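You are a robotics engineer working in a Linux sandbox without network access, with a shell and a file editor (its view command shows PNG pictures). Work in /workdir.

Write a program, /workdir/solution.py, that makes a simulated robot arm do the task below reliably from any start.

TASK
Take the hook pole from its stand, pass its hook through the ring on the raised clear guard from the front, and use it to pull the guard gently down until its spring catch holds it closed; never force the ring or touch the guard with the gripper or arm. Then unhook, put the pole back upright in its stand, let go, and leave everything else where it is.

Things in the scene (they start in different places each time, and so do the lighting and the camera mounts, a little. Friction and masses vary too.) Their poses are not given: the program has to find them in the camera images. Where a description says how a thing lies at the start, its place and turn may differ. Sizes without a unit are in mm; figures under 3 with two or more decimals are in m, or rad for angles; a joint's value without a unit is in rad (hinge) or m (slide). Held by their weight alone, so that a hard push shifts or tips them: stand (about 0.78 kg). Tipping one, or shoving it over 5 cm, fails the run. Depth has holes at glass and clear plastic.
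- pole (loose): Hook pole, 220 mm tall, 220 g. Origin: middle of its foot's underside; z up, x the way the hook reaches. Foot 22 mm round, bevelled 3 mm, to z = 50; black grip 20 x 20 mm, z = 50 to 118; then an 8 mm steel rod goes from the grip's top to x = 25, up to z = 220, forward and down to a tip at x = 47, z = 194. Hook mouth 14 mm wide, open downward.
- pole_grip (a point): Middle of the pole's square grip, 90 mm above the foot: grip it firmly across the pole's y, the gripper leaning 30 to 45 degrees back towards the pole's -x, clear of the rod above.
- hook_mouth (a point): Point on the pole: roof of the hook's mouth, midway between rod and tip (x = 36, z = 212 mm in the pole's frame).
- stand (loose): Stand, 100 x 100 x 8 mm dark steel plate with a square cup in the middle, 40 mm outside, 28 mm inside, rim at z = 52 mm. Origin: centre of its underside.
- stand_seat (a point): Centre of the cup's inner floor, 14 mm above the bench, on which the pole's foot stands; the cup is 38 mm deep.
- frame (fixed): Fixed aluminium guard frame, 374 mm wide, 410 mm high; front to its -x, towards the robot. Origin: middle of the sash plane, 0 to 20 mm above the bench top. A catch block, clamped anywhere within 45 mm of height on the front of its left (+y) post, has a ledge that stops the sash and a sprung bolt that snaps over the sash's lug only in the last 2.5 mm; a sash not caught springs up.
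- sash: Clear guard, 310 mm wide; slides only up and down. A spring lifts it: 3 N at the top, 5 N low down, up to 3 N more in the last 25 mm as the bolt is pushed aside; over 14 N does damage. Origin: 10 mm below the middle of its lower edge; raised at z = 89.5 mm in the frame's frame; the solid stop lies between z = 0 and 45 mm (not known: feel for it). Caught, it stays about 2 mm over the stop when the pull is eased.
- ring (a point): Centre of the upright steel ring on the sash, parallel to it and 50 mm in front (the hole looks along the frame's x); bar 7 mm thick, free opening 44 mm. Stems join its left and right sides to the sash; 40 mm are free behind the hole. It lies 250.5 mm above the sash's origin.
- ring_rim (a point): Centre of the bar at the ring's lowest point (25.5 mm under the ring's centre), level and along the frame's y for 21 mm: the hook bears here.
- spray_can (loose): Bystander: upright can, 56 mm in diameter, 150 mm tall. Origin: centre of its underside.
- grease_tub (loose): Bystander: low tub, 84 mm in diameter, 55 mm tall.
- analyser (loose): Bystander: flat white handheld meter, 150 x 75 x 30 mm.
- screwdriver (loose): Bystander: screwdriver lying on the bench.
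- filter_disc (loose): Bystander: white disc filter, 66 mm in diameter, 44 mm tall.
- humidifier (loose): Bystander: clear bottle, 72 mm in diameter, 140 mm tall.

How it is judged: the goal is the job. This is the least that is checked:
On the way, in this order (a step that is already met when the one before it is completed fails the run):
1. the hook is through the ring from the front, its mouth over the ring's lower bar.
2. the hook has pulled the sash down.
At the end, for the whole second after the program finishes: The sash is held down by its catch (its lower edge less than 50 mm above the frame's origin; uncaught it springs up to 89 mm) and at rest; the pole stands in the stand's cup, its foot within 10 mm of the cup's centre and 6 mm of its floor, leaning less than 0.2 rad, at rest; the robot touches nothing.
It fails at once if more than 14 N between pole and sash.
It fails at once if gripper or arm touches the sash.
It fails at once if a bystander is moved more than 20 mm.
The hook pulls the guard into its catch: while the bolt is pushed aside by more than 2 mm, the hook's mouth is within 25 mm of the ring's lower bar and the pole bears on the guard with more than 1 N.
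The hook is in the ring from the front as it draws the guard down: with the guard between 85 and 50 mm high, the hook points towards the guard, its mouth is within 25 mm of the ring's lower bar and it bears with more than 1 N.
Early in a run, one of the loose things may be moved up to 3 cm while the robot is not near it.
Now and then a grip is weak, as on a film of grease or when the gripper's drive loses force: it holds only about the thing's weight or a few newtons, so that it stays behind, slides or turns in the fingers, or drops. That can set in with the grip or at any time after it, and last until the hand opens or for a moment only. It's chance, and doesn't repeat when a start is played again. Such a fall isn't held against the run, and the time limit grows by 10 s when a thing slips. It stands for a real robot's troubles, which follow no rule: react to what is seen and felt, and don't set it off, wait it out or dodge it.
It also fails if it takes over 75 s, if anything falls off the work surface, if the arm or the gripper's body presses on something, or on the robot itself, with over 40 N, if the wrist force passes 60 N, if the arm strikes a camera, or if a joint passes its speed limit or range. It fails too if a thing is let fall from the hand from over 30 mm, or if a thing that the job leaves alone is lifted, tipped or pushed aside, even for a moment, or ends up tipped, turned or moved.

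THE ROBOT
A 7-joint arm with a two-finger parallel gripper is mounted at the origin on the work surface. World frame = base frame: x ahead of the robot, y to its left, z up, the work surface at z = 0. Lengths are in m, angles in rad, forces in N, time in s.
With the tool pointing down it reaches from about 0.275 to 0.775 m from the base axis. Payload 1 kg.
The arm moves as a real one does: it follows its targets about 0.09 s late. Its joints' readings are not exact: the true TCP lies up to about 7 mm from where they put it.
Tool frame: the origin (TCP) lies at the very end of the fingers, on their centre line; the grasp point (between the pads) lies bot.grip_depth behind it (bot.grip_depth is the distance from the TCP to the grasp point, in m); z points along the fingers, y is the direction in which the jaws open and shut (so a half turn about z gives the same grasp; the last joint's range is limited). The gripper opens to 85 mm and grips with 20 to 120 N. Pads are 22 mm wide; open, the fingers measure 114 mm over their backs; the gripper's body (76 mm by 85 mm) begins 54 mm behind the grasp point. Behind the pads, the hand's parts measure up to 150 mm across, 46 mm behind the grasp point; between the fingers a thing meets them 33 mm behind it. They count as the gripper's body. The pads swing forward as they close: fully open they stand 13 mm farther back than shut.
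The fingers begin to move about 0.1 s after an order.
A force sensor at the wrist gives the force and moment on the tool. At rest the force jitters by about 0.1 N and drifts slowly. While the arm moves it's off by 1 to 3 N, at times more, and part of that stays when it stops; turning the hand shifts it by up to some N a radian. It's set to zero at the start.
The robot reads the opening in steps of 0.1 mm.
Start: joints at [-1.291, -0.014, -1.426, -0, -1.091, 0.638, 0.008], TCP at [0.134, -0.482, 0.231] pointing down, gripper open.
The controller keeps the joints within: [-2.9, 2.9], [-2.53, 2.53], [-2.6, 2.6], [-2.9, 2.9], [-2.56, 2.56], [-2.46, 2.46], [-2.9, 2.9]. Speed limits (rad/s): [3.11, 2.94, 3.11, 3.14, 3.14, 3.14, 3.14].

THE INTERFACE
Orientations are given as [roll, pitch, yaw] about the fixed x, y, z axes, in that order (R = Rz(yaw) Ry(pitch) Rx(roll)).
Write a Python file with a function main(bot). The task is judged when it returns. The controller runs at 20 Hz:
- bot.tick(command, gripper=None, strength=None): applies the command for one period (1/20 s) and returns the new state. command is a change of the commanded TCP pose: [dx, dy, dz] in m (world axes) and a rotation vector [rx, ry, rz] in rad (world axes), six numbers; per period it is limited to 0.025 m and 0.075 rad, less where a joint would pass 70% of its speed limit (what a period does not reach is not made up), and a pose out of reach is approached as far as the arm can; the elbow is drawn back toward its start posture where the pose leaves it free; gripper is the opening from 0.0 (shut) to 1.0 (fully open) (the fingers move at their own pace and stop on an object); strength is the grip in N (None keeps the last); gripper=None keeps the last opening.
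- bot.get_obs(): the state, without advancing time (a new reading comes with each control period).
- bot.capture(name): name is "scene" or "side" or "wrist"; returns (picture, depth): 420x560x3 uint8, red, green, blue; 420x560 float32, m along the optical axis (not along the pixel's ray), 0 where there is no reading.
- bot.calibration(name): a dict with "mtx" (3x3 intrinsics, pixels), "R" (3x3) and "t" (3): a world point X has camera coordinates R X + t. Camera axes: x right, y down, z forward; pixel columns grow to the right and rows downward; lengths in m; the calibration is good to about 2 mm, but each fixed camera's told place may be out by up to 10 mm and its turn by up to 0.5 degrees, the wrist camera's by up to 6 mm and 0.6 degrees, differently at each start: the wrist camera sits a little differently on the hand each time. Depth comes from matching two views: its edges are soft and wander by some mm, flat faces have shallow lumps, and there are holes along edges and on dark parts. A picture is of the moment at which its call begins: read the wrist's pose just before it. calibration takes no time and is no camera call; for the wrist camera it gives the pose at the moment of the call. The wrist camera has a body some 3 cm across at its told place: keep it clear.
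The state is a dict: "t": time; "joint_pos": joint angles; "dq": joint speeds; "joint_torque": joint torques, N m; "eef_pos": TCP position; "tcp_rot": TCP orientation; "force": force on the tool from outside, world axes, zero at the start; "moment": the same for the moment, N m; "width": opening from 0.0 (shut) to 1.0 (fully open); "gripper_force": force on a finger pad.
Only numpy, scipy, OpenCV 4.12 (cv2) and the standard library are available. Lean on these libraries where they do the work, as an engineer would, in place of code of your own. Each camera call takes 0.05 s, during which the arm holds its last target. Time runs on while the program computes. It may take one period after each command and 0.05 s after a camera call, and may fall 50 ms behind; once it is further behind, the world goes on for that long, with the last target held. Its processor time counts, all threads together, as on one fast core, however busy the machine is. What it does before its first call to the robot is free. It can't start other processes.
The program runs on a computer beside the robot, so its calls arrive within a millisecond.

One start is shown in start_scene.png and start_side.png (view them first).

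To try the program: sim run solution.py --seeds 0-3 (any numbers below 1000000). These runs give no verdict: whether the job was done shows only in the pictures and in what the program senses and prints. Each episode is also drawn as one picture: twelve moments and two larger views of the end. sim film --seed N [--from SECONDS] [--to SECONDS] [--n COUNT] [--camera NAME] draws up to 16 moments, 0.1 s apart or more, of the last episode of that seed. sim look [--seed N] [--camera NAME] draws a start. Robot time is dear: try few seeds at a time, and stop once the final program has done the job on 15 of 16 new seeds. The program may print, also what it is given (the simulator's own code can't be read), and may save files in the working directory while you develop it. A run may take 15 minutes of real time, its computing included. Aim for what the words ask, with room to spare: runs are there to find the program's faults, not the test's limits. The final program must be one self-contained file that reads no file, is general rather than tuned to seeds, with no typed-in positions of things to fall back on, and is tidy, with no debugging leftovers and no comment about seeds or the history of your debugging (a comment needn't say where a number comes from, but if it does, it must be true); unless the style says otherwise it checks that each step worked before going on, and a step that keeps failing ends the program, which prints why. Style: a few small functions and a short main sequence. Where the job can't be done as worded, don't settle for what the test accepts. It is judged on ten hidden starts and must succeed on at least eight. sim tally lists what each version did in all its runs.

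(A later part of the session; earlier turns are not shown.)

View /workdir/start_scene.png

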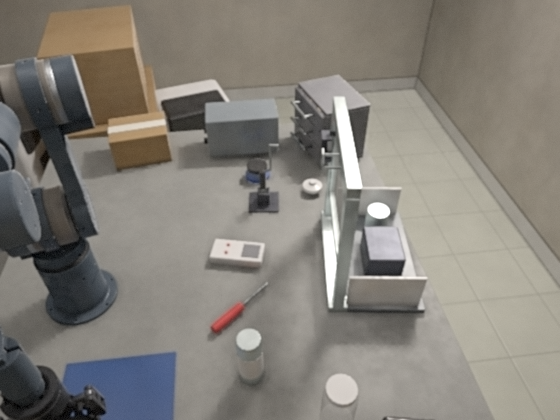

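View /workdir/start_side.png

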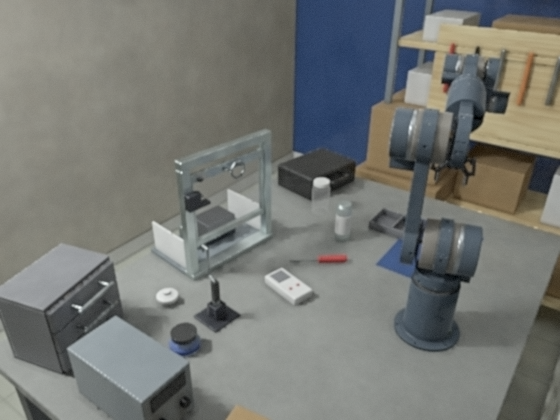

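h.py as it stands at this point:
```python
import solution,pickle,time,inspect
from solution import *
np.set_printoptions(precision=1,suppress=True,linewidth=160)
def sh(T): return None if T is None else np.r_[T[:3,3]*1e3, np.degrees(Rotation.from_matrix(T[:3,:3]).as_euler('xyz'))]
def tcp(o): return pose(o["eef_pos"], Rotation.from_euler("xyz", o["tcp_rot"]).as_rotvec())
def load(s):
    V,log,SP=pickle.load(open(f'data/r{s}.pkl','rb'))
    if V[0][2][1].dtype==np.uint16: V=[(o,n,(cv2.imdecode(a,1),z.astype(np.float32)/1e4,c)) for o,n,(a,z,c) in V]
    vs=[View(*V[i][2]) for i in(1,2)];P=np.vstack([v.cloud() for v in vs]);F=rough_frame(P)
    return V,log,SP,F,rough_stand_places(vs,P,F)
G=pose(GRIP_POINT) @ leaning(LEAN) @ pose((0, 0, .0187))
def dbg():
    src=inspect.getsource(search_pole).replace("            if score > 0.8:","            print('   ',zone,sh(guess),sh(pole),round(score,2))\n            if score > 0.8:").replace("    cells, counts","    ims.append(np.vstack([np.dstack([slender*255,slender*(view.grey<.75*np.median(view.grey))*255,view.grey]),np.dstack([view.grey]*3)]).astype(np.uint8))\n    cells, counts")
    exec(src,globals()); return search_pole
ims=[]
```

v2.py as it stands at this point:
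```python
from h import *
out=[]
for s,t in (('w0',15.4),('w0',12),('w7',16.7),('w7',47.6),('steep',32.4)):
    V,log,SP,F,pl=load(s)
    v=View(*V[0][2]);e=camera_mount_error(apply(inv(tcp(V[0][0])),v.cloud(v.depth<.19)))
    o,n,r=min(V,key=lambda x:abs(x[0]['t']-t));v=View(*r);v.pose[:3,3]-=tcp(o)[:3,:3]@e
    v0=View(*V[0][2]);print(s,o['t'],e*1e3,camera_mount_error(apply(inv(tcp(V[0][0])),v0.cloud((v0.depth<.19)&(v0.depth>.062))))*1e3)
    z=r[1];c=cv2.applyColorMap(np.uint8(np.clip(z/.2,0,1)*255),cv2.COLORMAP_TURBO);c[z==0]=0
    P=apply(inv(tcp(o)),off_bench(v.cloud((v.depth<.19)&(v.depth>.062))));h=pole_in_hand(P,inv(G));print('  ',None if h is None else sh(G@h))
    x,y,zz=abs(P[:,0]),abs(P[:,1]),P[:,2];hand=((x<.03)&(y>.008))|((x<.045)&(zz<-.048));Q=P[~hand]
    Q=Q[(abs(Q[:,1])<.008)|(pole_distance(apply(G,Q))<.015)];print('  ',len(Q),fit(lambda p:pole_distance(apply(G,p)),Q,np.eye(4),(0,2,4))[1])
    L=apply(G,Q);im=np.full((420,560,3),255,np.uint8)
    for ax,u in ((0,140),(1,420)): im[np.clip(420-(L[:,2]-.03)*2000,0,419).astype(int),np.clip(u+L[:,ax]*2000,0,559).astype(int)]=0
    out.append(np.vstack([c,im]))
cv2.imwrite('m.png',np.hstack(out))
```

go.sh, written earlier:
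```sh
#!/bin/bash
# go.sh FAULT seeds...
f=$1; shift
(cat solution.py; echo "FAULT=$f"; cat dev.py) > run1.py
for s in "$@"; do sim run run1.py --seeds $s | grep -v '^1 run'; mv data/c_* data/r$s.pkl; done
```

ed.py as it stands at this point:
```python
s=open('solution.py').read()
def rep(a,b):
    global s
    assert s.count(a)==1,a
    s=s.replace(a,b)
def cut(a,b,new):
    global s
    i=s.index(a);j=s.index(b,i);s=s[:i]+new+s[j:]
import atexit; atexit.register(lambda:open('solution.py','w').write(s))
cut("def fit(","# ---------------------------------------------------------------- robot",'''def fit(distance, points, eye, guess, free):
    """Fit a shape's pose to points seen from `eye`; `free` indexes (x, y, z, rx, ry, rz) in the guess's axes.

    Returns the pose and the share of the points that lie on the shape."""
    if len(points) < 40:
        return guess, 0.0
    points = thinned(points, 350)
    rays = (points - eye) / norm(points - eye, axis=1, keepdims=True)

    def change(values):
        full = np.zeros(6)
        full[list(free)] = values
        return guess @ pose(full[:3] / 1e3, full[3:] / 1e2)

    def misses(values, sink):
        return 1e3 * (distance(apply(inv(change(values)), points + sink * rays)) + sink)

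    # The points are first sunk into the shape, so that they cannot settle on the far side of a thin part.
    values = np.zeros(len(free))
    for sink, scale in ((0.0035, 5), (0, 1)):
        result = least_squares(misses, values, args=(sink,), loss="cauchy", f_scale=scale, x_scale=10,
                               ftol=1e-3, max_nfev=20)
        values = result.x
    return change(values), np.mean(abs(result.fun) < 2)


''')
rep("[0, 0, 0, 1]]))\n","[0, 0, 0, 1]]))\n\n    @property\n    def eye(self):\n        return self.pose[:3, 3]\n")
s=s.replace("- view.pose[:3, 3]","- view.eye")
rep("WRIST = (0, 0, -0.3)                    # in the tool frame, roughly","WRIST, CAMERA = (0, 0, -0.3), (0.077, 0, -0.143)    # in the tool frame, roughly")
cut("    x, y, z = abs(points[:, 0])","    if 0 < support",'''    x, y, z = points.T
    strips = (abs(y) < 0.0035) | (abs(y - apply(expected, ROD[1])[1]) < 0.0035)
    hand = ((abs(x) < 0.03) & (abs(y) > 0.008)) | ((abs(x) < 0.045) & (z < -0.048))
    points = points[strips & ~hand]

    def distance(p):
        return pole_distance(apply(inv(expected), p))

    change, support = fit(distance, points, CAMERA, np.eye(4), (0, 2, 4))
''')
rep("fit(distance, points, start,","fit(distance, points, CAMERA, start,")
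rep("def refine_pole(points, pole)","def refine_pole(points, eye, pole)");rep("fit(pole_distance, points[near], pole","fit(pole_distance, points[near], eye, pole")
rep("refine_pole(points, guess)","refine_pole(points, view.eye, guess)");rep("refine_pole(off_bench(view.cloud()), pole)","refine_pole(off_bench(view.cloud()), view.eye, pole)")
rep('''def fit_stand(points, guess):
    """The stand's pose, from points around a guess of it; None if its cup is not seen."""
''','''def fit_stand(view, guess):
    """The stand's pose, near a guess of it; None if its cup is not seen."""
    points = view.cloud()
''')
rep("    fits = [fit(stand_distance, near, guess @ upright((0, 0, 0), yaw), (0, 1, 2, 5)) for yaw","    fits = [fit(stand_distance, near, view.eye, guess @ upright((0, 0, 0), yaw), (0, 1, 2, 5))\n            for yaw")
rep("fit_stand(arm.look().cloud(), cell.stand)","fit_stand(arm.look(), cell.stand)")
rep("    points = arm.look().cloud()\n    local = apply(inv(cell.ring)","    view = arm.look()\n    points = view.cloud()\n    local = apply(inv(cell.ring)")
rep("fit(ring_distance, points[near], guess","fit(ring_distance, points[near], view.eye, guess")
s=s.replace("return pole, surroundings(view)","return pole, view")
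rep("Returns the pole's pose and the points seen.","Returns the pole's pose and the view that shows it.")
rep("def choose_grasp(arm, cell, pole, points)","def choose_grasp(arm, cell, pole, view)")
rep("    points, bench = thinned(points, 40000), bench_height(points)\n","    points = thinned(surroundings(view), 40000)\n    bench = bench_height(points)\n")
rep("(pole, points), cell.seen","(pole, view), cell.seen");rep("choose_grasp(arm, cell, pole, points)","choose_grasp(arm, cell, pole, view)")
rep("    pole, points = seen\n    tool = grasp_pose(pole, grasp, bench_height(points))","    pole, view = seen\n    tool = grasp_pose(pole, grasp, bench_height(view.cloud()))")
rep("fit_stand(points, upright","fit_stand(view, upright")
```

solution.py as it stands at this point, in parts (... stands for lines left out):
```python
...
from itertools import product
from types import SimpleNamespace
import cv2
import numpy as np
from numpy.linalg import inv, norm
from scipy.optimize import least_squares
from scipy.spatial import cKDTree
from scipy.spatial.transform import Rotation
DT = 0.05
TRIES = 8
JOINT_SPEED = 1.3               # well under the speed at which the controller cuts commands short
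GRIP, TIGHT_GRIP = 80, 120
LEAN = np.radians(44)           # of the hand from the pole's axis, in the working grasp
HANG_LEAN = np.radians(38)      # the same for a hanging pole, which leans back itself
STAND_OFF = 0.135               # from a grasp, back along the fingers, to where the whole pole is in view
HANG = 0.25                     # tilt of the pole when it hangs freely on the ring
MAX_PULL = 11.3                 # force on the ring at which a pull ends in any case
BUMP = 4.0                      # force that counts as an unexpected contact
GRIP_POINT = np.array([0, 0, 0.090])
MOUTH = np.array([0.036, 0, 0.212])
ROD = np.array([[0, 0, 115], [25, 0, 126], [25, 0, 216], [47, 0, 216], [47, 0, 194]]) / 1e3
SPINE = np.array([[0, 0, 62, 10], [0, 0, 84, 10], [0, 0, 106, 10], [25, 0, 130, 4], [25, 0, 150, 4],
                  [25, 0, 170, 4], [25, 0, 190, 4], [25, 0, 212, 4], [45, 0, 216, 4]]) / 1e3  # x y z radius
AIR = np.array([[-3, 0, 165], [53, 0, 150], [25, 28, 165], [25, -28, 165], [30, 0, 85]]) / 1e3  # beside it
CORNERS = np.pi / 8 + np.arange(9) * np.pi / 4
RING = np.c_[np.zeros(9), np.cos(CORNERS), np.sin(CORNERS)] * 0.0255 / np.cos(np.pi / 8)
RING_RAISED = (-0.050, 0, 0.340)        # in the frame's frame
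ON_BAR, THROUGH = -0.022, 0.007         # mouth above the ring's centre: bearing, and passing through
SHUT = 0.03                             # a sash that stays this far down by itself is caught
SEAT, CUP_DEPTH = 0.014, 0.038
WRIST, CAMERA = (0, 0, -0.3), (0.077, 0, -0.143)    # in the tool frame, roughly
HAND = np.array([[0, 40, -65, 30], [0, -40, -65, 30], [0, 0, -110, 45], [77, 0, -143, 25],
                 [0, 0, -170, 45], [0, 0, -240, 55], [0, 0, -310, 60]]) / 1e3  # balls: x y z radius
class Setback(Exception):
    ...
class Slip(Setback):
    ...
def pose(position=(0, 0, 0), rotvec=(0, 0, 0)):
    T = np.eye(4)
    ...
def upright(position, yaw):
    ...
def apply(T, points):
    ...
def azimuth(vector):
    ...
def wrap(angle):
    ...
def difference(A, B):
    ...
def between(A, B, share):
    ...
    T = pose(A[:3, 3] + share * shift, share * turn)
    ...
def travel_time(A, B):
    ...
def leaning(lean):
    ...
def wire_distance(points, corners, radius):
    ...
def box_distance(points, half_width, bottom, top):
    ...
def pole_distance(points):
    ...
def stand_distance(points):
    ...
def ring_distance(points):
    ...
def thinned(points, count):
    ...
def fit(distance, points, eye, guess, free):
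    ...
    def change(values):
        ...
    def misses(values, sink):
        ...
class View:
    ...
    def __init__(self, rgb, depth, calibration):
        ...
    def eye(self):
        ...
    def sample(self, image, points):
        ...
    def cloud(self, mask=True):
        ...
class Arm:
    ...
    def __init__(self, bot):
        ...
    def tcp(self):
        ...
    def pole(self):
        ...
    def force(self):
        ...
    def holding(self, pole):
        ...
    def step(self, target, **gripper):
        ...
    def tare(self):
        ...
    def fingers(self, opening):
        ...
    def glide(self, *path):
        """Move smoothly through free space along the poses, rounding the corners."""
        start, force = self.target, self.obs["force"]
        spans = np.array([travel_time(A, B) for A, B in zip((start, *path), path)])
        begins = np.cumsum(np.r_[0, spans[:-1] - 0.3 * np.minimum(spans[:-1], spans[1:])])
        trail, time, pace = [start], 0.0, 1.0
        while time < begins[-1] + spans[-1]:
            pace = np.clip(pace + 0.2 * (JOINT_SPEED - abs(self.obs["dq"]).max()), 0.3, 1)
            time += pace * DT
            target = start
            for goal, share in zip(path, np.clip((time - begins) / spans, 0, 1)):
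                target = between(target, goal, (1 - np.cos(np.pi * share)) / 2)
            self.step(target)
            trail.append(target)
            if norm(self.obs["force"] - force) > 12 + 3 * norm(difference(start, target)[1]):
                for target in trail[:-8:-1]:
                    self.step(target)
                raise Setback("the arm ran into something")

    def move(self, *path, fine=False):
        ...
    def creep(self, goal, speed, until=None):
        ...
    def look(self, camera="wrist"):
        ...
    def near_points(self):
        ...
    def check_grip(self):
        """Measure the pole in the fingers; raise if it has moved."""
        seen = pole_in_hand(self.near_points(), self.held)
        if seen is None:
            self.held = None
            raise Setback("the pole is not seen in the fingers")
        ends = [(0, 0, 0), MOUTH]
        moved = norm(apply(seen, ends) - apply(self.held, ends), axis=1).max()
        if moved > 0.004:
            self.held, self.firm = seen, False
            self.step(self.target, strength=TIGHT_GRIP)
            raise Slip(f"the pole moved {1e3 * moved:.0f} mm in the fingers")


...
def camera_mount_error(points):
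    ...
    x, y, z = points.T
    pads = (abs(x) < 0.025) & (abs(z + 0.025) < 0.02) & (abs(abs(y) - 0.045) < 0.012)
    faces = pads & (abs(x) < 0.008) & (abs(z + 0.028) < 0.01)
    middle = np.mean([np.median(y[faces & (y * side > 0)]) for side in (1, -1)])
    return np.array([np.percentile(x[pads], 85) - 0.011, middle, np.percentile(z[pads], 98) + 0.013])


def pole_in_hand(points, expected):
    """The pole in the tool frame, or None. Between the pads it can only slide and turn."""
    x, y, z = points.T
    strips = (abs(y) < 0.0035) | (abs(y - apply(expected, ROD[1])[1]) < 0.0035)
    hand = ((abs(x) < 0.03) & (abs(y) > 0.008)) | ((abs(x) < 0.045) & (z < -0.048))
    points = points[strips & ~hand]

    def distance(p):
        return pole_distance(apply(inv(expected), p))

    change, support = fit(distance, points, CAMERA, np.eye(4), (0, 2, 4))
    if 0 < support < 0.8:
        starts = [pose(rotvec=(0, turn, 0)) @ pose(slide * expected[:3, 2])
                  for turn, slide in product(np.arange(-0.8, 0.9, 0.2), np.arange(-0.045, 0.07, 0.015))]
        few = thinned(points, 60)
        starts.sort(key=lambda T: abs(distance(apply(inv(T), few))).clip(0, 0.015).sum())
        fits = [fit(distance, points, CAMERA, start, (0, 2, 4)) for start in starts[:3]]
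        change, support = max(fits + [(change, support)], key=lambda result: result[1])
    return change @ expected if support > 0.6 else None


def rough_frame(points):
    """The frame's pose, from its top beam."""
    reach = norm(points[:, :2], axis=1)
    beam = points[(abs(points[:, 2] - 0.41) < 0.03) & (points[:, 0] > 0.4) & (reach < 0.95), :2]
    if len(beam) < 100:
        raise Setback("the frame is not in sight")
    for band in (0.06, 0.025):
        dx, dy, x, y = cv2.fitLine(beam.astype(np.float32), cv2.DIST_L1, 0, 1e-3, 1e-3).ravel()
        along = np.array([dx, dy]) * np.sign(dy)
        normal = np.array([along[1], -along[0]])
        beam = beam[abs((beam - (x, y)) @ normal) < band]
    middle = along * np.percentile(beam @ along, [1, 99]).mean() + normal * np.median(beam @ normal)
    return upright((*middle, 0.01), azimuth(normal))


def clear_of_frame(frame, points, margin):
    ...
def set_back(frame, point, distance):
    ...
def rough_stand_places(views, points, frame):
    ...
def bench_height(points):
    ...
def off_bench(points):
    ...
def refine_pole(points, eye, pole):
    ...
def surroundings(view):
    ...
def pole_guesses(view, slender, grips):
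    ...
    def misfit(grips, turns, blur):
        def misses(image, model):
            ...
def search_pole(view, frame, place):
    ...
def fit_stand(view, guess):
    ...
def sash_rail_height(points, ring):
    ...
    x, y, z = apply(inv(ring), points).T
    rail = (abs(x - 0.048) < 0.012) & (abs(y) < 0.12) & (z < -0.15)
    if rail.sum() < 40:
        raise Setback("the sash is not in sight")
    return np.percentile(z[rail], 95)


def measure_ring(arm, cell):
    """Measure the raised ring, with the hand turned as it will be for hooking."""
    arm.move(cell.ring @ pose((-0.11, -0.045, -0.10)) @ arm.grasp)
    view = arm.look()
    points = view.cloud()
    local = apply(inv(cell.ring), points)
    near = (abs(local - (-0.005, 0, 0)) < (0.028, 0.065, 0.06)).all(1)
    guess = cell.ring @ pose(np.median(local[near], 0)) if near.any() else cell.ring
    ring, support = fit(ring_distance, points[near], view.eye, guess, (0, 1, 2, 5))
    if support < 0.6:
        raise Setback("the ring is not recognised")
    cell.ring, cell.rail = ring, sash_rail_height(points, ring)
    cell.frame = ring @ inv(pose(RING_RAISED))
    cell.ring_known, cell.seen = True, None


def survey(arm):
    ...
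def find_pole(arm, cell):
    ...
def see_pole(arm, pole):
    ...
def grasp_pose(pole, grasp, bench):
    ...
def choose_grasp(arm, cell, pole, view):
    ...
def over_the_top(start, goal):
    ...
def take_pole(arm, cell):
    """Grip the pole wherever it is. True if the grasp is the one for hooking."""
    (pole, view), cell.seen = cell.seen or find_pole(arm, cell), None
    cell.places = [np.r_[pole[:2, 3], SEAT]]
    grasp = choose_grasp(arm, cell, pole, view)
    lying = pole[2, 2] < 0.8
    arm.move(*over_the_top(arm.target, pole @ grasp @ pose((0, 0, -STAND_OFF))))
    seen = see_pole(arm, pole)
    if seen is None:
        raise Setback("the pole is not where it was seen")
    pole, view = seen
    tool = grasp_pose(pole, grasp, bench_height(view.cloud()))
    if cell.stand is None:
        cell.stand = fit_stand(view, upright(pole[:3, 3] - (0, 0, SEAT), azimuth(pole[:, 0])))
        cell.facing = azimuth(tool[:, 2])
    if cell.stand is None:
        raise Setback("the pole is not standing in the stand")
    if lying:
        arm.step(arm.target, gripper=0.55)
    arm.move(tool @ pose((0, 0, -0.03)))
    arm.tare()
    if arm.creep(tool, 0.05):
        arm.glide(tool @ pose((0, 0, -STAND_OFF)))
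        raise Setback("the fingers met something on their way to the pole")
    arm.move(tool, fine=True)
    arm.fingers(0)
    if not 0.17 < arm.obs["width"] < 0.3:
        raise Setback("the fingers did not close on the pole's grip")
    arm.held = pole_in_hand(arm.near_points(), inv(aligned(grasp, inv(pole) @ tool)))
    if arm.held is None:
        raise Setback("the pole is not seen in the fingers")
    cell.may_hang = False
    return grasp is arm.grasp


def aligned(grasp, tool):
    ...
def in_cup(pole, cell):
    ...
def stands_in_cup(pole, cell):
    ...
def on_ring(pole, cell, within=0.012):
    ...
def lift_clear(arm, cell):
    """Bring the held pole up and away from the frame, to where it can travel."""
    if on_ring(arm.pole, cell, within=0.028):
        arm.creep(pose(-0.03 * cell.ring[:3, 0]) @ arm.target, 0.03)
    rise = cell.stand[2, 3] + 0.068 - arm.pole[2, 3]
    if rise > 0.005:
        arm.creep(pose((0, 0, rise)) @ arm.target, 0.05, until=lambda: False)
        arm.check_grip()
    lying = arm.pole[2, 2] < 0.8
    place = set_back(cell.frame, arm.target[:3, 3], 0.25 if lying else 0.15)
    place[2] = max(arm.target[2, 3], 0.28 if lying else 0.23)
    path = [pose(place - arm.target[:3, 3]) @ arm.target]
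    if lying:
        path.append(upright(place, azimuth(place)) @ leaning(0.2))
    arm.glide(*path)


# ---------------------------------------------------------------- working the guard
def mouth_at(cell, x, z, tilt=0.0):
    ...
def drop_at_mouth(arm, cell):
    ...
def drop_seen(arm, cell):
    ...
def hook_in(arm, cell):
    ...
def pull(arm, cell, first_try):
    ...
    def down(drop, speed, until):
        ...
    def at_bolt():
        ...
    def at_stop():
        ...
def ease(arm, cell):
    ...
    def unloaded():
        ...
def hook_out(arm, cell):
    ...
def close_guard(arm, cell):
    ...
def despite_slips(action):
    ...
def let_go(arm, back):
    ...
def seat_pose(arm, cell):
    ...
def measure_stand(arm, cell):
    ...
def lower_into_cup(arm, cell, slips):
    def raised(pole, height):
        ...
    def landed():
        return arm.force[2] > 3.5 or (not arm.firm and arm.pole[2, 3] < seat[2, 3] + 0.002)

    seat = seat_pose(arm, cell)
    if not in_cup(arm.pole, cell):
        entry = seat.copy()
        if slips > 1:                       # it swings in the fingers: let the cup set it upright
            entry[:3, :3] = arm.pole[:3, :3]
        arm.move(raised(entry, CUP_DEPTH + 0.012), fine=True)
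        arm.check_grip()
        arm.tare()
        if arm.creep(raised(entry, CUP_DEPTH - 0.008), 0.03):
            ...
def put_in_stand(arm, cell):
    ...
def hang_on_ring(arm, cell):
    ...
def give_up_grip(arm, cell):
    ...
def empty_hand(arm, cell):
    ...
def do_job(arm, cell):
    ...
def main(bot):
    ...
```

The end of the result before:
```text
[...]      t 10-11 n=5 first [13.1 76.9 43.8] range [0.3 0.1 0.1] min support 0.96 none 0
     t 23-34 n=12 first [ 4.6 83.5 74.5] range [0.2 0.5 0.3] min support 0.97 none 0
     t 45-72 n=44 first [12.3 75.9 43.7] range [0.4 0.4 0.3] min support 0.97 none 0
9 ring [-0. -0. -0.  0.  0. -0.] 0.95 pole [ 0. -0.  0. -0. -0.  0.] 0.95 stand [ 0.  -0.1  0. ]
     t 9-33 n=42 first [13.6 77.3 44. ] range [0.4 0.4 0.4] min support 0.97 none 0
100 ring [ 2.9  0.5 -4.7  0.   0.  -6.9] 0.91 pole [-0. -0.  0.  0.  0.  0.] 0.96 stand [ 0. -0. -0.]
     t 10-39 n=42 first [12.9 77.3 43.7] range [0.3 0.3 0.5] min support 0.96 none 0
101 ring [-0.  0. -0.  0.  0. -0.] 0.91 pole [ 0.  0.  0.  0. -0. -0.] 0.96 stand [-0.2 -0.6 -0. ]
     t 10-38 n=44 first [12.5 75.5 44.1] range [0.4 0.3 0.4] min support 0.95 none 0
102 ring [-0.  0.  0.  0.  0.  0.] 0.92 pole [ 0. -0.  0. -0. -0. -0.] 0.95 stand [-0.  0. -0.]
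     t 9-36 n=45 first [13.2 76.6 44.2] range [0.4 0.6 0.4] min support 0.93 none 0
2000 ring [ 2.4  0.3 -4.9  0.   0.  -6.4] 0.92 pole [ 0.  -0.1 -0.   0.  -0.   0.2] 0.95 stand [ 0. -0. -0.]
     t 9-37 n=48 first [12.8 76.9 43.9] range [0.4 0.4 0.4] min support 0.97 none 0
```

```bash
cd /workdir; cat > v2.py <<'E'
from h import *
rng=np.random.default_rng(0)
for s in ('w0','w7','bad','hang',11,7,9,100,101,102,2000,1,3,8,10):
  V,log,SP,F,pl=load(s);v=View(*V[3][2]);P=v.cloud();A=[]
  for i in range(25):
    g=F@pose(RING_RAISED)@upright(rng.normal(size=3)*(.004,.008,.004),rng.normal()*.04);L=apply(inv(g),P);k=(abs(L-(-.005,0,0))<(.028,.065,.06)).all(1);g=g@pose(np.median(L[k],0))
    R,q=fit(ring_distance,P[k],v.eye,g,(0,1,2,5));A.append(np.r_[sh(inv(F)@R)[[0,1,2,5]],q*100,sash_rail_height(P,R)*1e3])
  A=np.array(A);print(s,np.median(A,0),'range',np.ptp(A,axis=0))
V,log,SP,F,pl=load('w0')
for o,c,k in log:
    if 40.8<o['t']<42.3: print(round(o['t'],2),sh(tcp(o)),o['force'],o['joint_pos'].round(2).tolist())
E
OMP_NUM_THREADS=1 python3 v2.py; sim film --seed 0 --from 39 --to 43 --n 8 --camera side
```

```text
w0 [ -51.8    2.9  334.1    0.6   90.7 -217.1] range [0.2 0.3 0.4 0.4 7.  0.4]
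w7 [ -31.5   -1.5  336.    -0.    98.3 -216.6] range [1.5 0.4 1.4 0.6 7.  1.4]
picture: /workdir/pics/part_3_0.png
numpy/_core/fromnumeric.py:3860: RuntimeWarning: Mean of empty slice.
  return _methods._mean(a, axis=axis, dtype=dtype,
numpy/_core/_methods.py:136: RuntimeWarning: invalid value encountered in divide
  ret = um.true_divide(
Traceback (most recent call last):
  File "/workdir/v2.py", line 7, in <module>
    R,q=fit(ring_distance,P[k],v.eye,g,(0,1,2,5));A.append(np.r_[sh(inv(F)@R)[[0,1,2,5]],q*100,sash_rail_height(P,R)*1e3])
                                                                                               ~~~~~~~~~~~~~~~~^^^^^
  File "/workdir/solution.py", line 499, in sash_rail_height
    raise Setback("the sash is not in sight")
solution.Setback: the sash is not in sight
```

```bash
cd /workdir; cat ed0.py - > ed.py <<'E'
cut("def measure_ring","    cell.frame = ring",'''def fit_ring(view, guess):
    """The ring's pose: it is the foremost thing in a wide box around the guess."""
    points = view.cloud()
    local = apply(inv(guess), points)
    box = (abs(local) < (0.055, 0.07, 0.065)).all(1)
    if box.sum() > 500:
        front = box & (local[:, 0] < np.percentile(local[box, 0], 3) + 0.012)
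        middle = np.percentile(local[front], [3, 97], axis=0).mean(0)
        ring, support = fit(ring_distance, points[front], view.eye, guess @ pose(middle), (0, 1, 2, 5))
        if support > 0.7:
            return ring
    raise Setback("the ring is not recognised")


def measure_ring(arm, cell):
    """Measure the raised ring, with the hand turned as it will be for hooking."""
    arm.move(cell.ring @ pose((-0.11, -0.045, -0.10)) @ arm.grasp)
    view = arm.look()
    ring = fit_ring(view, cell.ring)
    cell.ring, cell.rail = ring, sash_rail_height(view.cloud(), ring)
''')
E
python3 ed.py; python3 - <<'E'
s=open('v2.py').read()
a=s.index("    g=F@pose");b=s.index("A.append")
s=s[:a]+"    R=fit_ring(v,F@pose(RING_RAISED)@upright(rng.normal(size=3)*(.007,.009,.006),rng.normal()*.04));q=1;"+s[b:]
open('v2.py','w').write(s)
E
OMP_NUM_THREADS=1 python3 v2.py
```

View /workdir/pics/part_3_0.png

```text
w0 [ -51.8    2.9  334.1    0.6  100.  -217. ] range [0.1 0.3 0.3 0.4 0.  0.2]
w7 [ -31.5   -1.5  336.    -0.1  100.  -216.5] range [0.1 0.2 0.3 0.6 0.  0.3]
bad [ -31.5   -1.5  336.    -0.1  100.  -216.5] range [0.3 0.3 0.2 0.4 0.  0.2]
hang [ -34.8   -1.3  346.3   -0.5  100.  -217.5] range [0.2 0.3 0.2 0.7 0.  0.2]
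11 [ -46.5   -0.7  341.3    1.   100.  -217.5] range [0.2 0.2 0.3 0.4 0.  0.3]
7 [ -41.6   -2.   350.3   -0.5  100.  -217.3] range [0.2 0.2 0.4 0.4 0.  0.4]
9 [ -38.9  -10.8  348.2    0.1  100.  -216.2] range [0.2 0.2 0.3 0.4 0.  0.3]
100 [ -52.4    1.7  338.    -2.4  100.  -216.6] range [0.1 0.2 0.3 0.4 0.  0.3]
101 [ -44.5   -5.9  349.2   -0.6  100.  -217.3] range [0.1 0.2 0.3 0.4 0.  0.3]
102 [ -36.1    5.9  348.5    0.7  100.  -217.1] range [0.1 0.3 0.3 0.3 0.  0.3]
2000 [ -52.8   -1.4  336.5   -1.3  100.  -216. ] range [0.1 0.2 0.3 0.7 0.  0.3]
1 [ -43.5    7.2  336.7   -0.4  100.  -216.4] range [0.2 0.2 0.2 0.6 0.  0.2]
Traceback (most recent call last):
  File "/workdir/v2.py", line 4, in <module>
    V,log,SP,F,pl=load(s);v=View(*V[3][2]);P=v.cloud();A=[]
                  ~~~~^^^
  File "/workdir/h.py", line 7, in load
    V,log,SP=pickle.load(open(f'data/r{s}.pkl','rb'))
             ~~~~~~~~~~~^^^^^^^^^^^^^^^^^^^^^^^^^^^^^
_pickle.UnpicklingError: pickle data was truncated
```

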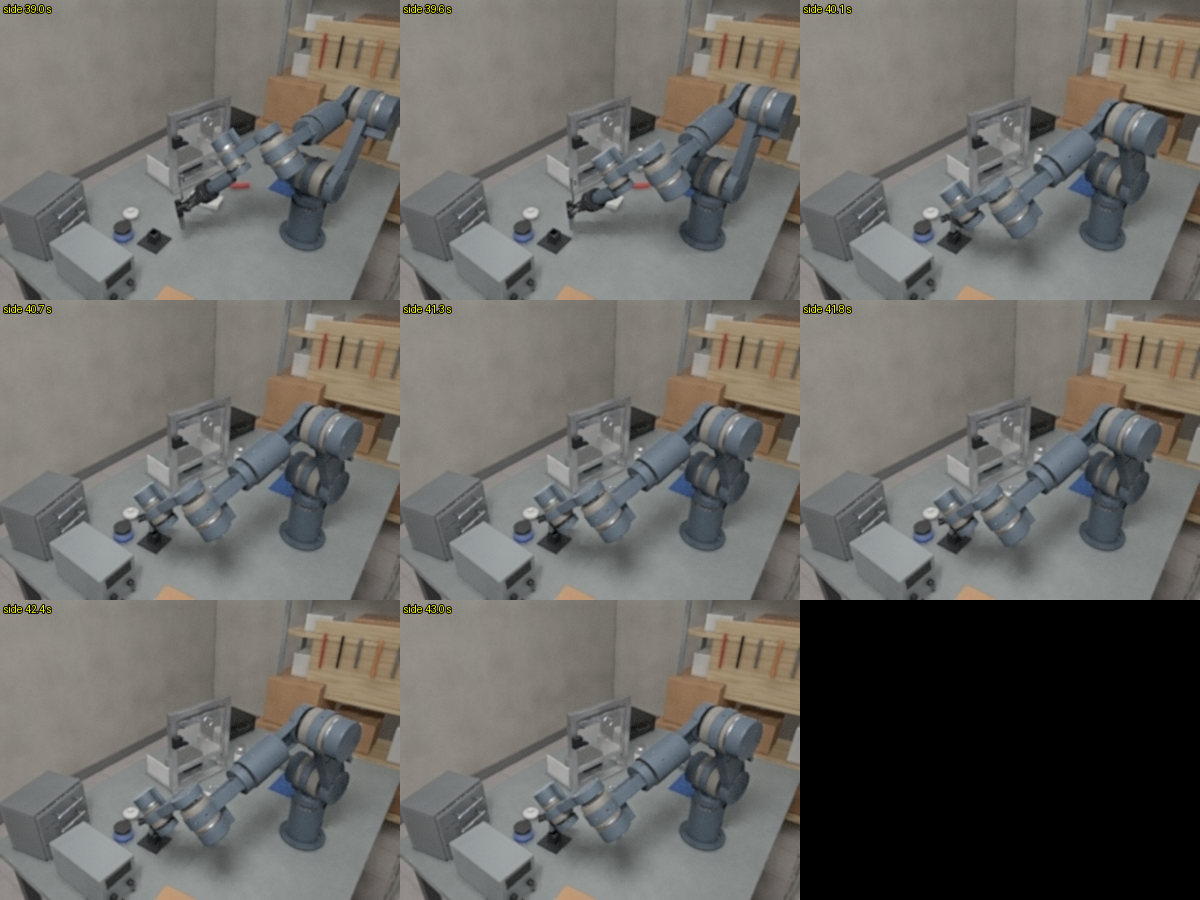

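```bash
cd /workdir; cat > v2.py <<'E'
from h import *
V,log,SP,F,pl=load('w0')
for o,c,k in log:
    if 40.4<o['t']<42.3 and round(o['t']*20)%2: print(round(o['t'],2),sh(tcp(o)),c[:3]*1e3,o['force'],o['joint_pos'].round(2).tolist())
out=[]
for t in (31.2,39,41,45.5,48.5,50.4):
    o,n,r=min(V,key=lambda x:abs(x[0]['t']-t));im=r[0][...,::-1].copy();cv2.putText(im,'%.1f'%o['t'],(5,20),0,.7,(0,255,255),2);out.append(im)
cv2.imwrite('m.png',np.vstack([np.hstack(out[:3]),np.hstack(out[3:])]))
E
python3 v2.py
```

View /workdir/m.png

```text
40.45 [ 450.9  409.1  152.8 -179.9  -56.2  -34. ] [0. 0. 0.] [-1.9 -1.8 -7.3] [1.31, 0.48, -1.43, -0.91, -0.93, 0.71, 2.03]
40.55 [ 450.8  408.1  153.9 -179.9  -56.2  -34.1] [0. 0. 0.] [-1.4 -2.2 -6.9] [1.31, 0.47, -1.43, -0.91, -0.93, 0.71, 2.03]
40.65 [ 450.7  407.1  154.6 -180.   -56.3  -34.2] [0. 0. 0.] [-1.7 -2.4 -6.7] [1.31, 0.47, -1.43, -0.91, -0.94, 0.71, 2.03]
40.75 [ 450.9  406.6  154.5 -180.   -56.3  -34.2] [0. 0. 0.] [-1.9 -2.3 -7. ] [1.31, 0.47, -1.43, -0.91, -0.94, 0.71, 2.03]
40.85 [ 451.1  406.4  154.5 -179.9  -56.3  -34.2] [0. 0. 0.] [-2.1 -2.  -7.2] [1.31, 0.47, -1.43, -0.91, -0.94, 0.7, 2.03]
40.95 [ 451.2  406.2  154.5 -179.9  -56.3  -34.2] [0. 0. 0.] [-2.3 -2.2 -7.1] [1.31, 0.47, -1.43, -0.91, -0.94, 0.7, 2.03]
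41.05 [ 451.3  406.   154.4 -179.9  -56.3  -34.2] [ 0.   0.  -1.4] [-2.  -2.3 -7. ] [1.31, 0.47, -1.43, -0.91, -0.94, 0.7, 2.03]
41.15 [ 451.5  406.6  154.2 -179.6  -56.2  -34.5] [ 0.   0.  -1.4] [-2.2 -2.1 -6.8] [1.31, 0.47, -1.43, -0.91, -0.94, 0.7, 2.04]
41.25 [ 451.7  407.1  152.9 -179.3  -56.2  -34.7] [ 0.   0.  -1.4] [-1.7 -2.5 -7.1] [1.31, 0.47, -1.43, -0.91, -0.94, 0.69, 2.04]
41.35 [ 451.7  407.1  149.4 -179.5  -56.2  -34.6] [ 0.   0.  -1.4] [-1.4 -2.  -7.5] [1.31, 0.48, -1.43, -0.91, -0.94, 0.69, 2.04]
41.55 [ 451.4  406.3  143.  -179.9  -56.3  -34.3] [ 0.   0.  -1.4] [-2.1 -2.3 -6.6] [1.31, 0.49, -1.44, -0.91, -0.94, 0.69, 2.05]
41.65 [ 451.2  406.   140.1 -179.9  -56.3  -34.3] [ 0.   0.  -1.4] [-2.3 -2.5 -7.5] [1.31, 0.5, -1.44, -0.91, -0.94, 0.69, 2.05]
41.75 [ 451.5  405.4  138.7 -179.9  -56.4  -34.4] [0. 0. 1.] [-3.4 -3.8 19.5] [1.3, 0.5, -1.44, -0.91, -0.94, 0.69, 2.06]
41.85 [ 451.6  405.1  138.8 -179.9  -56.4  -34.4] [0.  0.  4.6] [-3.1 -2.  13.3] [1.3, 0.5, -1.44, -0.91, -0.94, 0.68, 2.06]
41.95 [451.2 404.4 140.3 179.2 -56.4 -33.4] [0.  0.  6.2] [-1.9 -2.7 -7.8] [1.3, 0.5, -1.44, -0.91, -0.95, 0.68, 2.05]
42.05 [451.3 403.9 147.2 179.2 -56.3 -33.4] [ 0.   0.  -6.2] [-1.1 -2.9 -6.2] [1.3, 0.48, -1.43, -0.91, -0.95, 0.68, 2.04]
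42.15 [451.5 404.7 148.4 180.  -56.3 -34.3] [ 0.   0.  -4.6] [-1.4 -2.1 -6.3] [1.3, 0.48, -1.43, -0.91, -0.95, 0.69, 2.04]
42.25 [ 451.7  405.8  142.8 -179.6  -56.2  -34.7] [ 0.  0. -1.] [-0.2 -2.5 -6.2] [1.3, 0.49, -1.43, -0.91, -0.95, 0.68, 2.05]
```

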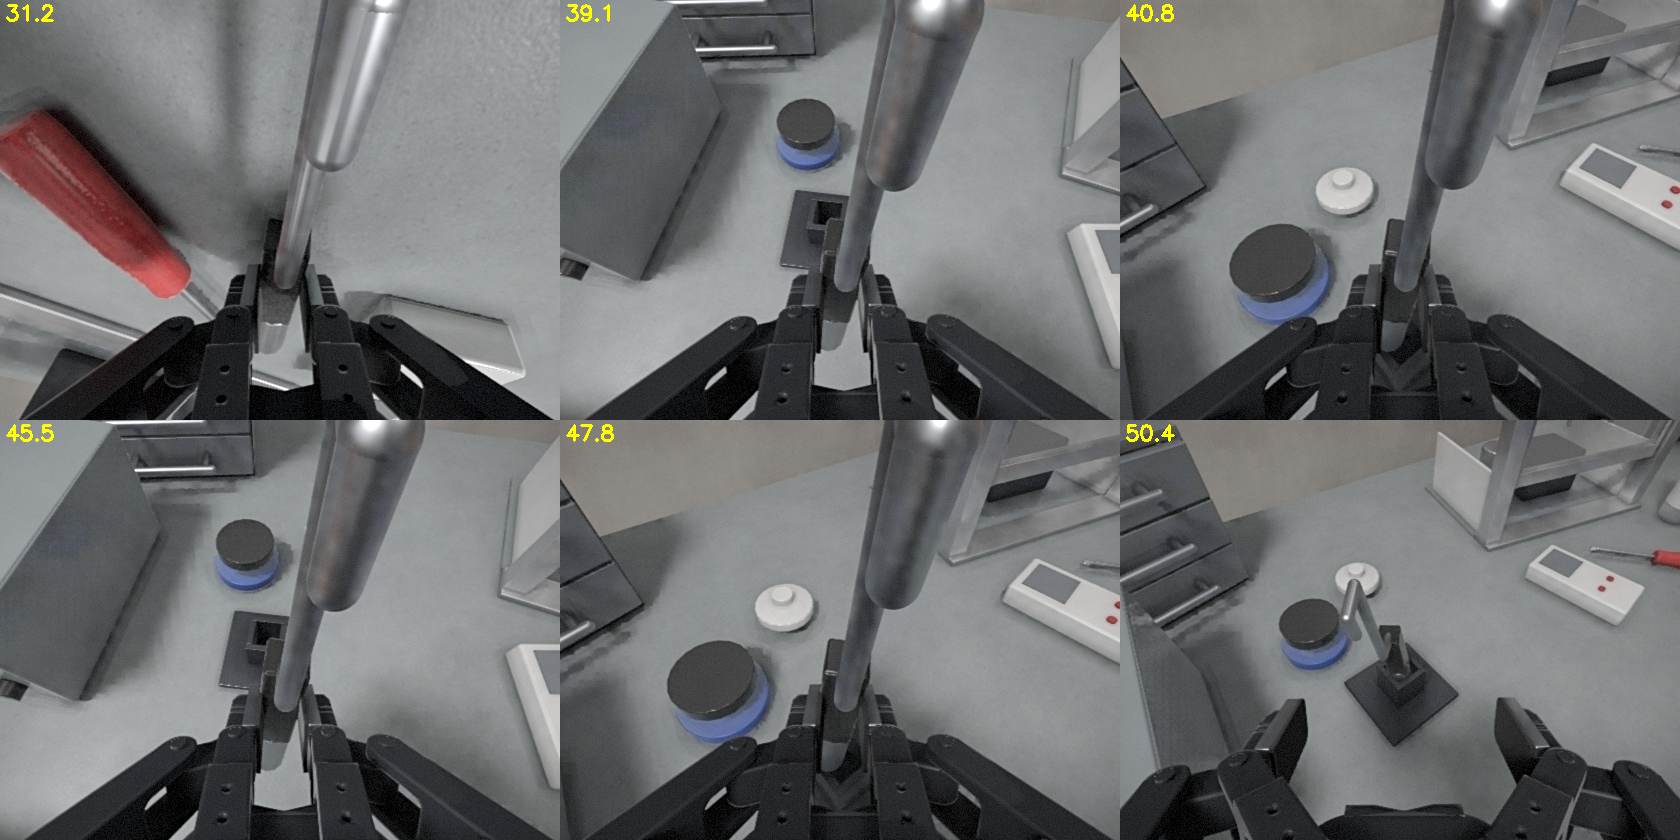

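```bash
cd /workdir; cat ed0.py - > ed.py <<'E'
cut("def pole_in_hand","    def distance(p)",'''def pole_in_hand(points, expected):
    """The pole in the tool frame, or None. Between the pads it can only slide and turn."""
    across = np.rint(expected[1, :3])
    aside = apply(inv(expected), points) @ across
    points = points[(abs(aside) < 0.0035) | (abs(aside - ROD[1] @ across) < 0.0035)]

''')
rep('''def rough_frame''','''def without_hand(points):
    x, y, z = points.T
    return points[~(((abs(x) < 0.03) & (abs(y) > 0.008)) | ((abs(x) < 0.045) & (z < -0.048)))]


def askew_in_hand(points, expected):
    """The pole in the tool frame, allowing that the pads have not squared it up."""
    for margin in (0.02, 0.008):
        near = pole_distance(apply(inv(expected), points)) < margin
        expected, _ = fit(pole_distance, points[near], CAMERA, expected, range(6))
    return expected


def rough_frame''')
rep("pole_in_hand(self.near_points(), self.held)","pole_in_hand(without_hand(self.near_points()), self.held)")
rep("    arm.held = pole_in_hand(arm.near_points(), inv(aligned(grasp, inv(pole) @ tool)))\n",
"""    points, expected = without_hand(arm.near_points()), inv(aligned(grasp, inv(pole) @ tool))
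    arm.held = pole_in_hand(points, askew_in_hand(points, expected) if lying else expected)
""")
rep('''    arm.glide(*path)
''','''    arm.glide(*path)
    if lying:
        arm.held = askew_in_hand(without_hand(arm.near_points()), arm.held)
''')
rep("raised(entry, CUP_DEPTH - 0.008), 0.03)","raised(entry, CUP_DEPTH - 0.008), 0.02)")
rep('start, force = self.target, self.obs["force"]','start, force = self.target, self.force')
rep('''            if norm(self.obs["force"] - force) > 12 + 3 * norm(difference(start, target)[1]):''','''            if norm(self.force) > norm(force) + 12 + 3 * norm(difference(start, target)[1]):''')
E
python3 ed.py; cat > v2.py <<'E'
from h import *
def near(o,v): return without_hand(apply(inv(tcp(o)),off_bench(v.cloud((v.depth<.19)&(v.depth>.062)))))
for s,ts,face,lean in (('w0',(31.2,39.1,40.8,45.5),2,1.05),('drop0',(39.6,41,44.3,46),2,1.3),(5,(22.6,28.9,31),None,1.3)):
  V,log,SP,F,pl=load(s);v=View(*V[0][2]);e=camera_mount_error(apply(inv(tcp(V[0][0])),v.cloud(v.depth<.19)))
  for fc in ([face] if face else [1,3]):
   for t in ts:
    o,n,r=min(V,key=lambda x:abs(x[0]['t']-t));v=View(*r);v.pose[:3,3]-=tcp(o)[:3,:3]@e;P=near(o,v)
    g=upright((0,0,.085),fc*np.pi/2)@leaning(lean)@pose((0,0,.005));H=askew_in_hand(P,inv(g));h=pole_in_hand(P,H)
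    print(s,fc,round(o['t'],1),sh(g@H),None if h is None else sh(g@h))
E
OMP_NUM_THREADS=1 python3 v2.py; sed -i 's/^def near(o,v): return \(.*\)$/def near(o,v): return without_hand(\1)/' v4.py;  sed -i "s/for s in ('w0','w7','steep'.*/for s in ('w7','steep','hang',11,7,100):/" v4.py; OMP_NUM_THREADS=1 python3 v4.py | grep ' t '
```

```text
w0 2 31.2 [-7.2 -9.2 -1.9 -6.  -0.2 -6.1] [-7.2 -9.2 -2.4 -6.  -0.2 -6.1]
w0 2 39.1 [-9.8 -9.3 -1.7 -6.3  1.3 -6.3] [-9.7 -9.3 -3.2 -6.3  1.3 -6.3]
w0 2 40.8 [-9.6 -9.6 -1.8 -6.2  1.3 -5.3] [-9.5 -9.6 -1.6 -6.2  1.2 -5.3]
w0 2 45.5 [-9.8 -9.6 -1.7 -6.3  1.4 -5.6] [-9.7 -9.6 -2.  -6.3  1.4 -5.6]
drop0 2 39.6 [-1.3  0.3  0.   0.2  0.2  0.4] [-1.3  0.3 -4.1  0.2  0.1  0.4]
drop0 2 41.0 [-1.5  0.4  0.4  0.2  0.2  0.1] [-1.5  0.4 -3.9  0.2  0.1  0.1]
drop0 2 44.3 [-1.3 -0.  -0.3 -0.   0.  -0.1] [-1.1 -0.  -6.3 -0.  -0.  -0.1]
drop0 2 46.7 [-1.2 -0.4 -0.3 -0.1  0.   0.5] [-1.3 -0.4 -0.9 -0.1  0.1  0.5]
5 1 22.6 [-0.1 -0.  -0.1 -0.2  0.1 -1.3] [-0.1  0.  -0.2 -0.2  0.1 -1.3]
5 1 28.9 [ 0.4  0.2 -0.1  0.  -0.1 -0.3] [ 0.4  0.2 -0.1  0.  -0.1 -0.3]
5 1 31.7 [ 0.   0.1 -0.2 -0.   0.  -0.4] [ 0.   0.1 -0.1 -0.1  0.  -0.4]
5 3 22.6 [ 2.2 -0.1  4.6  0.2 -3.6 -1.7] [ 2.2 -0.1  0.6  0.2 -3.6 -1.7]
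5 3 28.9 [ 1.  -0.1  2.2  0.1 -2.1 -0.7] [ 1.  -0.2  0.4 -0.  -2.1 -0.7]
5 3 31.7 [ 2.  -0.4  0.9 -0.1 -3.1 -0.9] [ 2.  -0.1  0.4  0.1 -3.1 -1. ]
     t 9-17 n=12 first [13.  76.6 43.7] range [0.3 0.3 0.2] min support 0.97 none 0
     t 24-36 n=25 first [14.3 75.9 39.1] range [ 5.4 17.1  3.1] min support 0.99 none 0
     t 44-48 n=7 first [10.8 76.7 37.3] range [0.3 0.3 0.4] min support 0.99 none 0
     t 55-59 n=7 first [ 9.4 76.2 37.1] range [0.3 0.1 0.2] min support 1.00 none 0
     t 68-71 n=7 first [ 8.8 75.7 37. ] range [0.3 0.2 0.2] min support 1.00 none 0
     t 10-26 n=30 first [12.7 76.4 43.8] range [2.8 3.3 2.4] min support 0.97 none 0
     t 32-44 n=22 first [10.5 75.3 37.8] range [0.6 0.4 0.5] min support 0.99 none 0
     t 49-50 n=3 first [16.3 75.2 37.4] range [0.5 0.3 0.3] min support 1.00 none 0
     t 56-58 n=4 first [ 8.3 77.4 33.6] range [0.5 0.1 0.2] min support 0.99 none 0
     t 64-65 n=3 first [ 7.  76.5 33.3] range [0.3 0.1 0.2] min support 0.99 none 0
     t 71-72 n=3 first [10.9 75.9 35.1] range [0.3 0.1 0.2] min support 1.00 none 0
     t 78-79 n=4 first [ 8.3 76.6 33.9] range [0.1 0.2 0.1] min support 0.99 none 0
     t 10-20 n=17 first [12.6 75.8 43.8] range [1.4 1.5 2.6] min support 0.96 none 0
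     t 9-21 n=19 first [12.7 76.3 43.8] range [0.2 0.3 0.3] min support 0.95 none 0
     t 31-52 n=34 first [12.9 78.  43.7] range [0.3 0.4 0.3] min support 0.97 none 0
     t 9-20 n=18 first [13.5 77.5 44.2] range [21.1  5.   9.7] min support 0.94 none 0
     t 26-46 n=32 first [15.2 78.  44.8] range [0.4 0.3 0.4] min support 0.95 none 0
     t 10-39 n=42 first [12.9 77.3 43.7] range [0.3 0.3 0.5] min support 0.96 none 0
```

```bash
cd /workdir; cat ed0.py - > ed.py <<'E'
rep('''    across = np.rint(expected[1, :3])
    aside = apply(inv(expected), points) @ across
    points = points[(abs(aside) < 0.0035) | (abs(aside - ROD[1] @ across) < 0.0035)]
''','''    local, across = apply(inv(expected), points), np.rint(expected[1, :3])
    by_grip = (abs(local @ across) < 0.008) & (local[:, 2] < 0.135)
    by_rod = abs((local - ROD[1]) @ across) < 0.0035        # narrow, to leave out the ring behind the rod
    points = points[by_grip | by_rod]
''')
E
python3 ed.py; OMP_NUM_THREADS=1 python3 v2.py | head -11; OMP_NUM_THREADS=1 python3 v4.py | grep ' t '; ./go.sh "('ease',0.1,0.1,0.25)" 0 2007; ./go.sh "('take_pole',0.15,9,0.35)" 2000
```

```text
w0 2 31.2 [-7.2 -9.2 -1.9 -6.  -0.2 -6.1] [-7.2 -9.2 -1.6 -6.  -0.2 -6.1]
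w0 2 39.1 [-9.8 -9.3 -1.7 -6.3  1.3 -6.3] [-9.8 -9.3 -1.6 -6.3  1.3 -6.3]
w0 2 40.8 [-9.6 -9.6 -1.8 -6.2  1.3 -5.3] [-9.6 -9.6 -1.9 -6.2  1.3 -5.3]
w0 2 45.5 [-9.8 -9.6 -1.7 -6.3  1.4 -5.6] [-9.8 -9.6 -1.7 -6.3  1.4 -5.6]
drop0 2 39.6 [-1.3  0.3  0.   0.2  0.2  0.4] [-1.3  0.3  0.4  0.2  0.1  0.4]
drop0 2 41.0 [-1.5  0.4  0.4  0.2  0.2  0.1] [-1.6  0.4 -0.1  0.2  0.2  0.1]
drop0 2 44.3 [-1.3 -0.  -0.3 -0.   0.  -0.1] [-1.3 -0.  -0.6 -0.   0.1 -0.1]
drop0 2 46.7 [-1.2 -0.4 -0.3 -0.1  0.   0.5] [-1.3 -0.4 -0.  -0.1  0.   0.5]
5 1 22.6 [-0.1 -0.  -0.1 -0.2  0.1 -1.3] [-0.1  0.1 -0.1 -0.1  0.1 -1.3]
5 1 28.9 [ 0.4  0.2 -0.1  0.  -0.1 -0.3] [ 0.4  0.3 -0.1  0.1 -0.1 -0.3]
5 1 31.7 [ 0.   0.1 -0.2 -0.   0.  -0.4] [ 0.   0.1 -0.2 -0.   0.  -0.4]
     t 9-17 n=12 first [13.1 76.6 43.8] range [0.3 0.2 0.1] min support 0.94 none 0
     t 24-36 n=25 first [14.2 75.7 39. ] range [ 5.5 17.1  3.3] min support 0.96 none 0
     t 44-48 n=7 first [10.6 76.6 37.2] range [0.3 0.2 0.4] min support 0.98 none 0
     t 55-59 n=7 first [ 9.2 76.  37. ] range [0.3 0.3 0.2] min support 0.97 none 0
     t 68-71 n=7 first [ 8.6 75.6 36.9] range [0.3 0.1 0.3] min support 0.98 none 0
     t 10-26 n=30 first [12.7 76.3 43.8] range [2.9 3.4 2.4] min support 0.94 none 0
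     t 32-44 n=22 first [10.6 75.2 37.9] range [0.4 0.2 0.4] min support 0.97 none 0
     t 49-50 n=3 first [16.1 74.9 37.3] range [0.6 0.2 0.4] min support 0.98 none 0
     t 56-58 n=4 first [ 8.4 77.2 33.7] range [0.7 0.  0.4] min support 0.98 none 0
     t 64-65 n=3 first [ 6.8 76.4 33.2] range [0.6 0.2 0.4] min support 0.99 none 0
     t 71-72 n=3 first [10.8 75.8 35. ] range [0.5 0.1 0.3] min support 0.98 none 0
     t 78-79 n=4 first [ 8.2 76.5 33.8] range [0.2 0.2 0.2] min support 0.98 none 0
     t 10-20 n=17 first [12.6 76.  43.9] range [1.4 1.3 2.6] min support 0.93 none 0
     t 9-21 n=19 first [12.8 76.2 43.9] range [0.4 0.3 0.3] min support 0.91 none 0
     t 31-52 n=34 first [13.  78.1 43.8] range [0.3 0.3 0.3] min support 0.95 none 0
     t 9-20 n=18 first [13.3 77.2 44.2] range [20.9  4.8  9.7] min support 0.91 none 0
     t 26-46 n=32 first [15.2 77.8 44.9] range [0.4 0.3 0.4] min support 0.91 none 0
     t 10-39 n=42 first [13.  77.1 43.8] range [0.4 0.3 0.4] min support 0.91 none 0
seed 0: ran (48.86 s, 0.46 s of it while the program computed)
  peaks (forces smoothed over 0.04 s; joint_speed as a share of its limit): {'wrist_N': 6.05, 'joint_speed': 0.5}
  printed:
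    FAULT at 26.2083
    26.4 s: the grip has weakened
    done: the sash is caught 63 mm down and the pole is in its stand
    measure_ring:1.1-3.1 find_pole:3.1-5.3 take_pole:3.1-9.9 hook_in:9.9-16.7 pull:16.7-25.9 ease:25.9-26.1 hook_out:26.1-26.4 ease:26.4-26.5 let_go:27.2-28.8 hang_on_ring:26.4-28.8 find_pole:28.8-29.7 take_pole:28.8-33.0 hook_out:35.2-38.8 lower_into_cup:41.1-45.5 let_go:45.5-47.3 put_in_stand:38.8-47.4
    peak [('pull', 8.8), ('ease', 4.4), ('ease', 2.7), ('lower_into_cup', 5.6)] q [1.4  1.3  2.58 0.84 1.5  0.82 1.39]
seed 0 drawn, picture: /workdir/pics/film_55_0.png
seed 2007: ran (49.17 s, 0.47 s of it while the program computed)
  peaks (forces smoothed over 0.04 s; joint_speed as a share of its limit): {'wrist_N': 6.49, 'joint_speed': 0.51}
  printed:
    FAULT at 26.575
    26.7 s: the grip has weakened
    done: the sash is caught 69 mm down and the pole is in its stand
    measure_ring:1.1-3.5 find_pole:3.5-5.0 take_pole:3.5-9.3 hook_in:9.3-16.3 pull:16.3-26.2 ease:26.2-26.4 hook_out:26.4-26.7 ease:26.7-26.8 let_go:27.4-29.3 hang_on_ring:26.7-29.3 find_pole:29.3-30.2 take_pole:29.3-33.5 hook_out:35.7-39.3 lower_into_cup:41.2-45.9 let_go:45.9-47.6 put_in_stand:39.3-47.7
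    peak [('pull', 8.7), ('ease', 5.8), ('ease', 1.1), ('lower_into_cup', 5.2)] q [1.29 1.17 2.58 0.75 1.33 0.82 1.2 ]
seed 2007 drawn, picture: /workdir/pics/film_56_2007.png
seed 2000: ran (47.0 s, 0.6 s of it while the program computed)
  peaks (forces smoothed over 0.04 s; joint_speed as a share of its limit): {'wrist_N': 6.43, 'joint_speed': 0.5}
  printed:
    FAULT at 9.2333
    9.4 s: the grip has weakened
    the pole moved 10 mm in the fingers
    done: the sash is caught 84 mm down and the pole is in its stand
    measure_ring:1.1-3.3 find_pole:3.3-4.8 take_pole:3.3-9.0 hook_in:9.0-9.4 lower_into_cup:9.4-9.9 lower_into_cup:9.9-9.9 let_go:9.9-11.6 put_in_stand:9.4-11.7 take_pole:11.7-15.3 hook_in:15.3-21.6 pull:21.6-32.7 ease:32.7-33.0 hook_out:33.0-36.9 lower_into_cup:38.8-43.6 let_go:43.6-45.3 put_in_stand:36.9-45.4
    peak [('lower_into_cup', 1.2), ('lower_into_cup', 0.1), ('pull', 8.7), ('ease', 7.8), ('lower_into_cup', 4.6)] q [1.29 0.97 2.35 0.82 1.23 0.82 1.39]
seed 2000 drawn, picture: /workdir/pics/film_57_2000.png
```

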